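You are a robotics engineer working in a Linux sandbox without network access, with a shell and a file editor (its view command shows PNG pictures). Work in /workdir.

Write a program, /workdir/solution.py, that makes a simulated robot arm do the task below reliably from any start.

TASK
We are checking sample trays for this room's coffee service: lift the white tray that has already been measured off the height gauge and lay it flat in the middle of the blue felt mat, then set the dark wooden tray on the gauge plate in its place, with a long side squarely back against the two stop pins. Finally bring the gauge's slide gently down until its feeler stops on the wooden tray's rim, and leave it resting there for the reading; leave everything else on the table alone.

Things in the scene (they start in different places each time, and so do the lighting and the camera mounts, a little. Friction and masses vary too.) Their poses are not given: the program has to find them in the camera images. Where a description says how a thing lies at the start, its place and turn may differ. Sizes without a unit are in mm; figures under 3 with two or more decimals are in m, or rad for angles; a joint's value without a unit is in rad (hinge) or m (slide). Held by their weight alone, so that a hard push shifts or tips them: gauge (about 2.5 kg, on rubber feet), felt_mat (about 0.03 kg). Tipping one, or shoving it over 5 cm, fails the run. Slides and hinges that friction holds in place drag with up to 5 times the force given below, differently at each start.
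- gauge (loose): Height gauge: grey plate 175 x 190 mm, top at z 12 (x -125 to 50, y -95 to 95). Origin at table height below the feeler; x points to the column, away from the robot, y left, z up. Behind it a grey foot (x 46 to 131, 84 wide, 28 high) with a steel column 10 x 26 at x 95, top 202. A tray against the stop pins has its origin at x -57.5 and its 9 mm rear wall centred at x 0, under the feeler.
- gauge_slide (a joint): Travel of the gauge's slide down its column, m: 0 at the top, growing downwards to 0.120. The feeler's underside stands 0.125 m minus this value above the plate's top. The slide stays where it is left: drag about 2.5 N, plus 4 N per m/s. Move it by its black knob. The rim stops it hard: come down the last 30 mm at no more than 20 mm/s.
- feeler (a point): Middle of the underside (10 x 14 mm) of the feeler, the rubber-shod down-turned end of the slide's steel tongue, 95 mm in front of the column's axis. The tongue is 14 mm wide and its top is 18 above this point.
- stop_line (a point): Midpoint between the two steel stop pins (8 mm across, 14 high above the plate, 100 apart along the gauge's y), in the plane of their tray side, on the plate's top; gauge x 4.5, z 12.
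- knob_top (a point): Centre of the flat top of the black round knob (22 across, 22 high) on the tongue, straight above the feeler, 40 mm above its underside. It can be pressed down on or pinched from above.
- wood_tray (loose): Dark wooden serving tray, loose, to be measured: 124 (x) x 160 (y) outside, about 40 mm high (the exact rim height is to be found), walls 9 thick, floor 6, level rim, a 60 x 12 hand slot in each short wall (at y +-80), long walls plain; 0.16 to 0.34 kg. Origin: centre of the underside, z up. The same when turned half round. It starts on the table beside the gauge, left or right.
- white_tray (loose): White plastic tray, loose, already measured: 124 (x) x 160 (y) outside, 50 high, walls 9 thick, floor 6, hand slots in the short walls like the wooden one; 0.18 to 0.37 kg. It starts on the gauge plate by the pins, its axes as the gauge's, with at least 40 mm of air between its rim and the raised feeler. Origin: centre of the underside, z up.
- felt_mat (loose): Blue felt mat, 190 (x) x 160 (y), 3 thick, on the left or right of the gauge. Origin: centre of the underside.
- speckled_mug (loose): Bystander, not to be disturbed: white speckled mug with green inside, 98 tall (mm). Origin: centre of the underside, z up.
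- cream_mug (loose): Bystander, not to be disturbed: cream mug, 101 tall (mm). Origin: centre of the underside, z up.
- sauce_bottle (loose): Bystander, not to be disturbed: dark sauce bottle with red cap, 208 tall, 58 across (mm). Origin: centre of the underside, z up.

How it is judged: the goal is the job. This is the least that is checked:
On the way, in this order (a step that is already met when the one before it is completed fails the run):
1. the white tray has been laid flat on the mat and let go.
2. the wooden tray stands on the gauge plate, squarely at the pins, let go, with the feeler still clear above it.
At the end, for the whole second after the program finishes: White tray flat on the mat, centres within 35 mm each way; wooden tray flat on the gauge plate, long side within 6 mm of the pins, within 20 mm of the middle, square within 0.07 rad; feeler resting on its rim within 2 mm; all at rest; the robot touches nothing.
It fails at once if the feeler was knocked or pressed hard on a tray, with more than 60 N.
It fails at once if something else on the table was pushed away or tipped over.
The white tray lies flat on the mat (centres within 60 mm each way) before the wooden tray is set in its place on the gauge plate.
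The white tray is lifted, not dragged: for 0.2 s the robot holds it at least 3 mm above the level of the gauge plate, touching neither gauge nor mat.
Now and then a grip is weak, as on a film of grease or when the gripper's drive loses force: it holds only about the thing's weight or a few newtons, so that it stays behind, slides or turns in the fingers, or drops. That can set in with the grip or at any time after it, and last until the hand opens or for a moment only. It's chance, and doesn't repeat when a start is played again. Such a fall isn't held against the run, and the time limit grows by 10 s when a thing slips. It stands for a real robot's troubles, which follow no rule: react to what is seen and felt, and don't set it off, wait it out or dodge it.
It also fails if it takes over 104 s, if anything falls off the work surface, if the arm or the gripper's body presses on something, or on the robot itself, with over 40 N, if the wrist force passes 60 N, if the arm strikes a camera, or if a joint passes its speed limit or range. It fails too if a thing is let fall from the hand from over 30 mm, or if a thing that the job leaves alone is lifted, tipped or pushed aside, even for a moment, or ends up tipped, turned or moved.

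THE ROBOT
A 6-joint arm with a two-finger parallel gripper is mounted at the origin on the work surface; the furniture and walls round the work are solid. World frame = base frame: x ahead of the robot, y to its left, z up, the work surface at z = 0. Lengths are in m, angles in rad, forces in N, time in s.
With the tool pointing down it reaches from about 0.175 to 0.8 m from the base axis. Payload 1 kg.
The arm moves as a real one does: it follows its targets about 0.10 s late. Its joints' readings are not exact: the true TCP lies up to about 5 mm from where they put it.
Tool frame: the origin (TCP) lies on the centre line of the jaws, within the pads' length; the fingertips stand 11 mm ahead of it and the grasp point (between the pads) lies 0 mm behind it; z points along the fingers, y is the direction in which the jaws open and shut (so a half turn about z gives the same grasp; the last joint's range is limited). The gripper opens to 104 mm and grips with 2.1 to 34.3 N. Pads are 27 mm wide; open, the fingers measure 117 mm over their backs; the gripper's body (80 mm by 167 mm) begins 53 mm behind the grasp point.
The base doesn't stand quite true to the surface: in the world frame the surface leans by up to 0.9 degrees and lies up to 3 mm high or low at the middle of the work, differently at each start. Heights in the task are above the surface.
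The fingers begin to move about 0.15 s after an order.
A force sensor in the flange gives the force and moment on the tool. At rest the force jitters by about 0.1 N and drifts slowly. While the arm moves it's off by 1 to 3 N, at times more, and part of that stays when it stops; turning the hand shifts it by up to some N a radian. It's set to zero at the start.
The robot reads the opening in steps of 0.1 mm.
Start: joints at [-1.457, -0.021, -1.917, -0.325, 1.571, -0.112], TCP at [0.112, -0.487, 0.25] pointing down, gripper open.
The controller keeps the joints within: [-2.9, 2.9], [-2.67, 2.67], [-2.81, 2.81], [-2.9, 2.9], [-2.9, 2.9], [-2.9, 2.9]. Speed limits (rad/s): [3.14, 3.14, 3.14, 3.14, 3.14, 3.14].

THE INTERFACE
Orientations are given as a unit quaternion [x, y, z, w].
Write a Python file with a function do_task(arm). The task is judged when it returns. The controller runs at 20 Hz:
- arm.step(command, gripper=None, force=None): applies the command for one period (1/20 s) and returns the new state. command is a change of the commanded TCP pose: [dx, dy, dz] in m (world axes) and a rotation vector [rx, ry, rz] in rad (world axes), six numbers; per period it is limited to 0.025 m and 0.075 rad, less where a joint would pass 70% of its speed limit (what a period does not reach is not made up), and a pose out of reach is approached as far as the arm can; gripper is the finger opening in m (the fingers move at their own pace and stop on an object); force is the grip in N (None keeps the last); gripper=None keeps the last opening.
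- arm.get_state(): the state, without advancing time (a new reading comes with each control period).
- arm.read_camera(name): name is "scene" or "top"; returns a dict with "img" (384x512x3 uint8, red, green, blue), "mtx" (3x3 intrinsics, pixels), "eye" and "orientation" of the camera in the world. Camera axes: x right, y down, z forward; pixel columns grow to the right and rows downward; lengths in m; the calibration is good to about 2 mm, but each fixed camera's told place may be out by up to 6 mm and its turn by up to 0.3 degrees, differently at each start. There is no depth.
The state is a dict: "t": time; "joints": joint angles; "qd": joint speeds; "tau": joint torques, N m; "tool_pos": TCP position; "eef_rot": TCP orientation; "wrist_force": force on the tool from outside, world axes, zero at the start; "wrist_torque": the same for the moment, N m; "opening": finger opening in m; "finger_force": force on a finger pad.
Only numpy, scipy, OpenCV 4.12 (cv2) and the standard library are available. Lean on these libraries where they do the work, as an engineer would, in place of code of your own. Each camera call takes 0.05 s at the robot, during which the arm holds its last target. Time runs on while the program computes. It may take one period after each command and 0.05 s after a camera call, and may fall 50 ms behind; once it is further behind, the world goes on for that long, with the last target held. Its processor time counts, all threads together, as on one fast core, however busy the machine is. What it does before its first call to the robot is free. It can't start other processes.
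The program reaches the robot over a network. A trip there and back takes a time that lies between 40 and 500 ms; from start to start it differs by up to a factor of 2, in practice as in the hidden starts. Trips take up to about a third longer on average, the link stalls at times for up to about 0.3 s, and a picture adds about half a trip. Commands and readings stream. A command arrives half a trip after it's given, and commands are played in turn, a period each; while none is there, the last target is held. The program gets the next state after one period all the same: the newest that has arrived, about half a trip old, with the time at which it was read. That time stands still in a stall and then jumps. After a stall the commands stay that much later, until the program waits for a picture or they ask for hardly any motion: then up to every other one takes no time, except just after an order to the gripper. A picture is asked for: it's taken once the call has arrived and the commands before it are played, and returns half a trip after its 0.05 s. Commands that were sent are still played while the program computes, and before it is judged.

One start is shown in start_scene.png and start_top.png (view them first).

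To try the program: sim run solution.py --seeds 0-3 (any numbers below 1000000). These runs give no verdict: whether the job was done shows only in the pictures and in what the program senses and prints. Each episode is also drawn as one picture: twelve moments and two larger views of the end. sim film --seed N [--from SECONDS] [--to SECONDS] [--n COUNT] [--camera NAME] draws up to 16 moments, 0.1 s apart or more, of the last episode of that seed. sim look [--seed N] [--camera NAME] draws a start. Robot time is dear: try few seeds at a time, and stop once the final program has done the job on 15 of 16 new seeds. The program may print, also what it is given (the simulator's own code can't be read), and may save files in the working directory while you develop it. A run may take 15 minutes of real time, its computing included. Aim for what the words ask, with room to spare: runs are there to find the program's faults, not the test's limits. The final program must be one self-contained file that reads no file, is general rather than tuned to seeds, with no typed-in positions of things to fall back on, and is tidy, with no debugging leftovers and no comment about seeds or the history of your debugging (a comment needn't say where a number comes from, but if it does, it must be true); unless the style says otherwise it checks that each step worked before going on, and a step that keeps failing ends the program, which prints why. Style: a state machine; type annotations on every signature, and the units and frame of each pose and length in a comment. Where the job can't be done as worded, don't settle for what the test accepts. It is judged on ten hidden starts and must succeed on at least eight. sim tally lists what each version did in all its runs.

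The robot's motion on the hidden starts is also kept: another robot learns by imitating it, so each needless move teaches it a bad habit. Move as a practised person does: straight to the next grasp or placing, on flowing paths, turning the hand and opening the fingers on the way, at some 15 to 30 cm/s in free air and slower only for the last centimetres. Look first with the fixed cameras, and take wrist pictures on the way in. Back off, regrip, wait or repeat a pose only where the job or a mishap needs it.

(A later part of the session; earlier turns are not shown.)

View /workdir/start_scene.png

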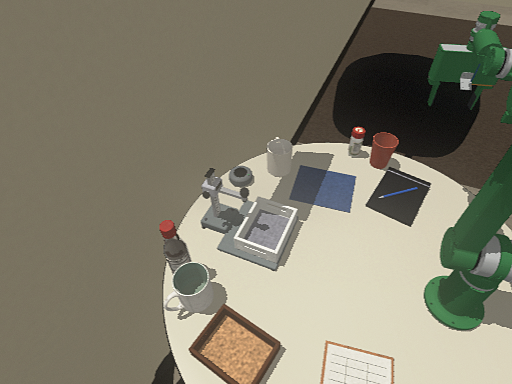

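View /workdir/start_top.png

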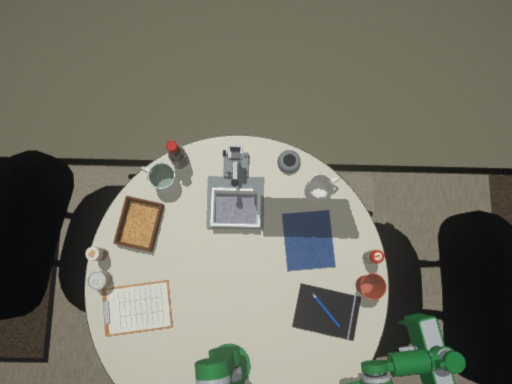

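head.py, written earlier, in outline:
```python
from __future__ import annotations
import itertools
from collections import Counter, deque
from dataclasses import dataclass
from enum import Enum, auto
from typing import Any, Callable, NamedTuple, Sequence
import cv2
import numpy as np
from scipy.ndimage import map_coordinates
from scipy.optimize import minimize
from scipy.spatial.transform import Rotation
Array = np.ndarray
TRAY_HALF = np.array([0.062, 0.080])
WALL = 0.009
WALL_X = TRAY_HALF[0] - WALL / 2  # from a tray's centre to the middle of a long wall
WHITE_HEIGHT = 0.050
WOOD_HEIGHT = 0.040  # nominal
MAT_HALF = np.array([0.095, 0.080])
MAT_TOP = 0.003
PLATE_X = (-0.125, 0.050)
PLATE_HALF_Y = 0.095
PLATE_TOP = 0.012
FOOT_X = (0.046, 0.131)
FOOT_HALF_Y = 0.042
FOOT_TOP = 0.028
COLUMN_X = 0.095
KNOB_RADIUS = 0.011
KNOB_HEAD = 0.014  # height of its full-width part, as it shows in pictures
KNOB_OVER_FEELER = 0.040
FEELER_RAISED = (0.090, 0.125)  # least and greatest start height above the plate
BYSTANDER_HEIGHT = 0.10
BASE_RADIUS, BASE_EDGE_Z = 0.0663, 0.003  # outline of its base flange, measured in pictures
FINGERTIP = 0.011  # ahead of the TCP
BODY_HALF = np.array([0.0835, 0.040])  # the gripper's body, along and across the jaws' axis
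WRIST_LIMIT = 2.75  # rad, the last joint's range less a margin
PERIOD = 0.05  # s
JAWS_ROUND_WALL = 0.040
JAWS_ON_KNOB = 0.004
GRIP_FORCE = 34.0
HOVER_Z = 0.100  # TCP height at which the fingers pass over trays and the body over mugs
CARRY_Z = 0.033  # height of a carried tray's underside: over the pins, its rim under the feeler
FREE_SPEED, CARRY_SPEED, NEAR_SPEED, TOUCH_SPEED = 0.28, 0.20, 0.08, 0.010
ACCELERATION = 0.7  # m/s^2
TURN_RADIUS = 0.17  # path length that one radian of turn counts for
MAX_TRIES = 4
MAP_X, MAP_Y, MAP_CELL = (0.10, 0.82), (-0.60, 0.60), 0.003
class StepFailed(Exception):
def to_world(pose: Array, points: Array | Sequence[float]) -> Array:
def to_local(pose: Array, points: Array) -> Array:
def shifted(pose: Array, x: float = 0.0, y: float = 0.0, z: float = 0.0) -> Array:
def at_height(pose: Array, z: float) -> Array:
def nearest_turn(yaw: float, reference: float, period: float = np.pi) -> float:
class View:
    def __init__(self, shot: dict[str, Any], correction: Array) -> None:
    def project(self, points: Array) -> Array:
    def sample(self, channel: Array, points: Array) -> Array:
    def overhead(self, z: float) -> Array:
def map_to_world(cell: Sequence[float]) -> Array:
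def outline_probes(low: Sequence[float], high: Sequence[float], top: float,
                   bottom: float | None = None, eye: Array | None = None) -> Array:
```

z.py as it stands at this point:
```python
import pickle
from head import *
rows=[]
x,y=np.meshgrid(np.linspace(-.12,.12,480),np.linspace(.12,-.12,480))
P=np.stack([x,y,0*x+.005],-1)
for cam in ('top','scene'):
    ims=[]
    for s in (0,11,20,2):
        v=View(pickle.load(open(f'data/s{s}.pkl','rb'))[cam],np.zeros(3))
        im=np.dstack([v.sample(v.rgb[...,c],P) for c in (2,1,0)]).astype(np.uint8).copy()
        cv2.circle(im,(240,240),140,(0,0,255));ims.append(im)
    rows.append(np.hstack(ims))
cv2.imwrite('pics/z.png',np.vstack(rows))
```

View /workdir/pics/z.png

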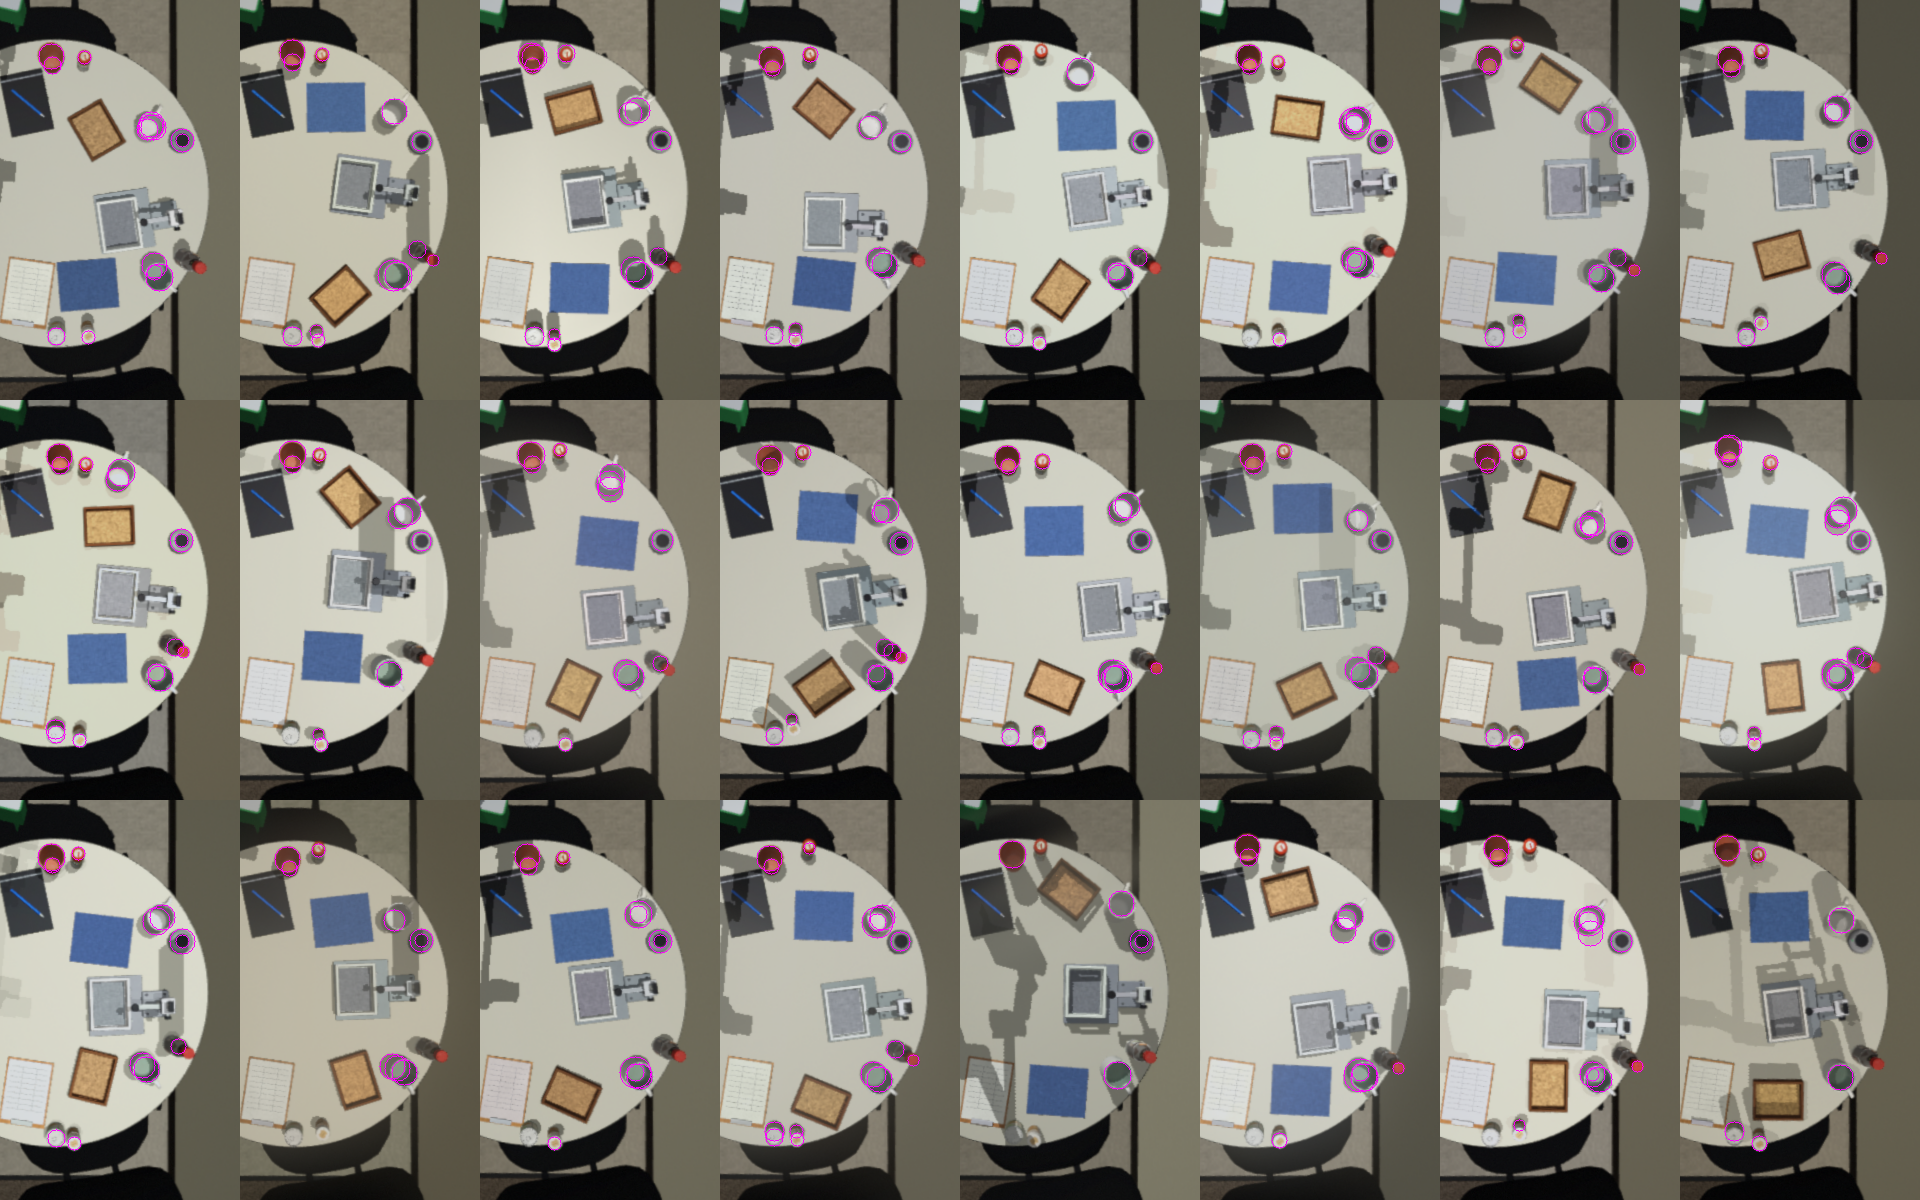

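View /workdir/pics/film_25_0.png

```bash
cd /workdir; cat > shots.py <<'E'
import pickle,sys
from head import *
rows=[]
for sd in sys.argv[1:]:
    log,shots,k=pickle.load(open(f'data/L{sd}.pkl','rb'))
    for cam in('top','scene'):
        ims=[]
        for tag,n,c in shots[2:]:
            if n==cam:
                im=c['img'][100:340,100:380,::-1] if n=='top' else c['img'][110:384,130:450,::-1]
                im=cv2.resize(im,(630,540),interpolation=cv2.INTER_CUBIC);cv2.putText(im,tag,(5,20),0,.7,(0,255,255),2);ims.append(im)
        rows.append(np.hstack(ims))
cv2.imwrite('pics/z.png',np.vstack(rows))
E
python shots.py 0; python - <<'E'
import pickle,numpy as np
from scipy.spatial.transform import Rotation as R
np.set_printoptions(precision=1,suppress=True)
S=[pickle.load(open(f'/workdir/data/s{s}.pkl','rb'))['state'] for s in range(24)]
P=np.array([s['tool_pos'] for s in S])*1e3;print(P.mean(0),P.std(0))
P=np.array([R.from_quat(s['eef_rot']).apply([0,0,1]) for s in S])*1e3;print(P.mean(0),P.std(0))
log=pickle.load(open('/workdir/data/L0.pkl','rb'))[0]
for tag,c,p,s in log[::20]:
    r=R.from_quat(s['eef_rot']);j=r.apply([0,-1,0]);print(tag,round(s['t'],1),r.apply([0,0,1])[:2]*1e3,round((np.arctan2(j[1],j[0])-p[3])*1e3))
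E
```

View /workdir/pics/z.png

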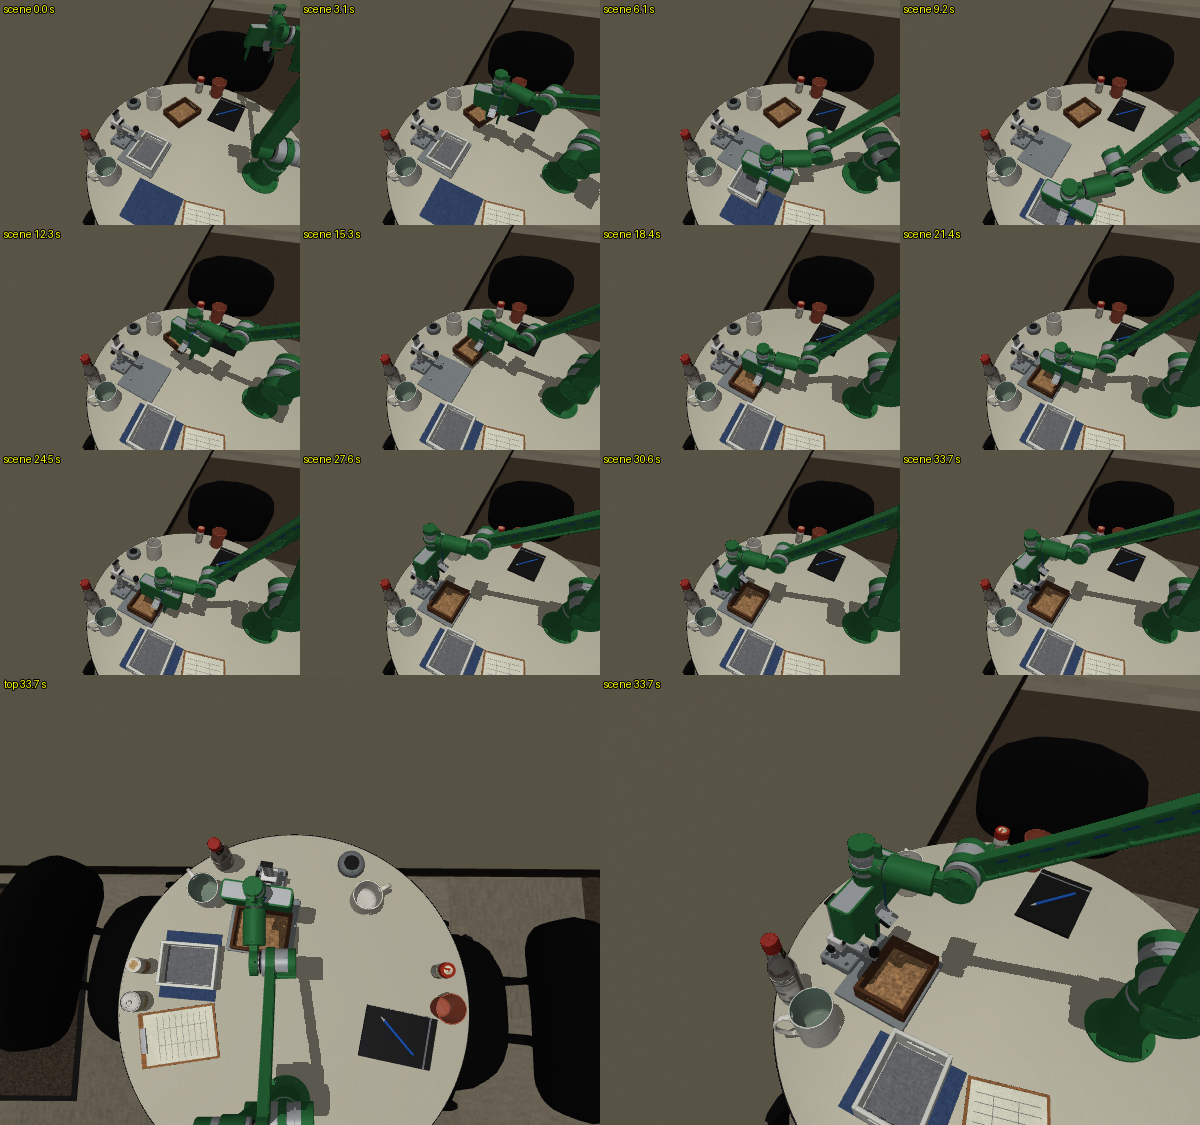

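```text
[ 112.  -485.4  247.1] [1.3 0.7 1. ]
[   -0.6     8.3 -1000. ] [1.5 2.1 0. ]
grasp 0.9 [ 0.4 10.2] 0
grasp 1.9 [ 1.  -4.4] 44
grasp 2.9 [ -4.4 -11.1] 55
grasp 3.9 [-6.6 -8.8] 0
carry 4.9 [ -3.2 -10.4] 0
carry 5.9 [-8.9 -7.2] -17
set_down 6.9 [-5.4 -9.7] -1
set_down 7.9 [ 3.6 -6.4] -7
set_down 8.9 [ 2.9 -7.5] -3
grasp 10.7 [ -8.7 -13.5] 7
grasp 11.7 [-5.  -8.8] 89
grasp 12.7 [-9.1 -6.9] 29
grasp 13.7 [-6.9 -8. ] -2
carry 14.7 [-10.   -6.3] -73
carry 15.7 [-7.7 -5.1] -80
set_down 16.7 [-5.  -9.1] -2
set_down 17.7 [  0.8 -11.7] -2
set_down 18.7 [ 8.  -8.7] -8
set_down 19.7 [ -5.3 -10.3] -4
push_to_pins 20.7 [-6.1 -9.3] 1
push_to_pins 21.7 [-6.3 -9.3] -6
push_to_pins 22.7 [-10.6  -8.8] -4
lower_feeler 24.6 [ -6.2 -10. ] -2
lower_feeler 25.6 [ -5.6 -10.4] -137
lower_feeler 26.6 [ 5.3 -7.4] -534
lower_feeler 27.6 [10.4 -3.5] -7
lower_feeler 28.4 [10.3 -3.1] -9
lower_feeler 29.6 [ 9.8 -4. ] -9
lower_feeler 30.5 [10.5 -4.3] -9
```

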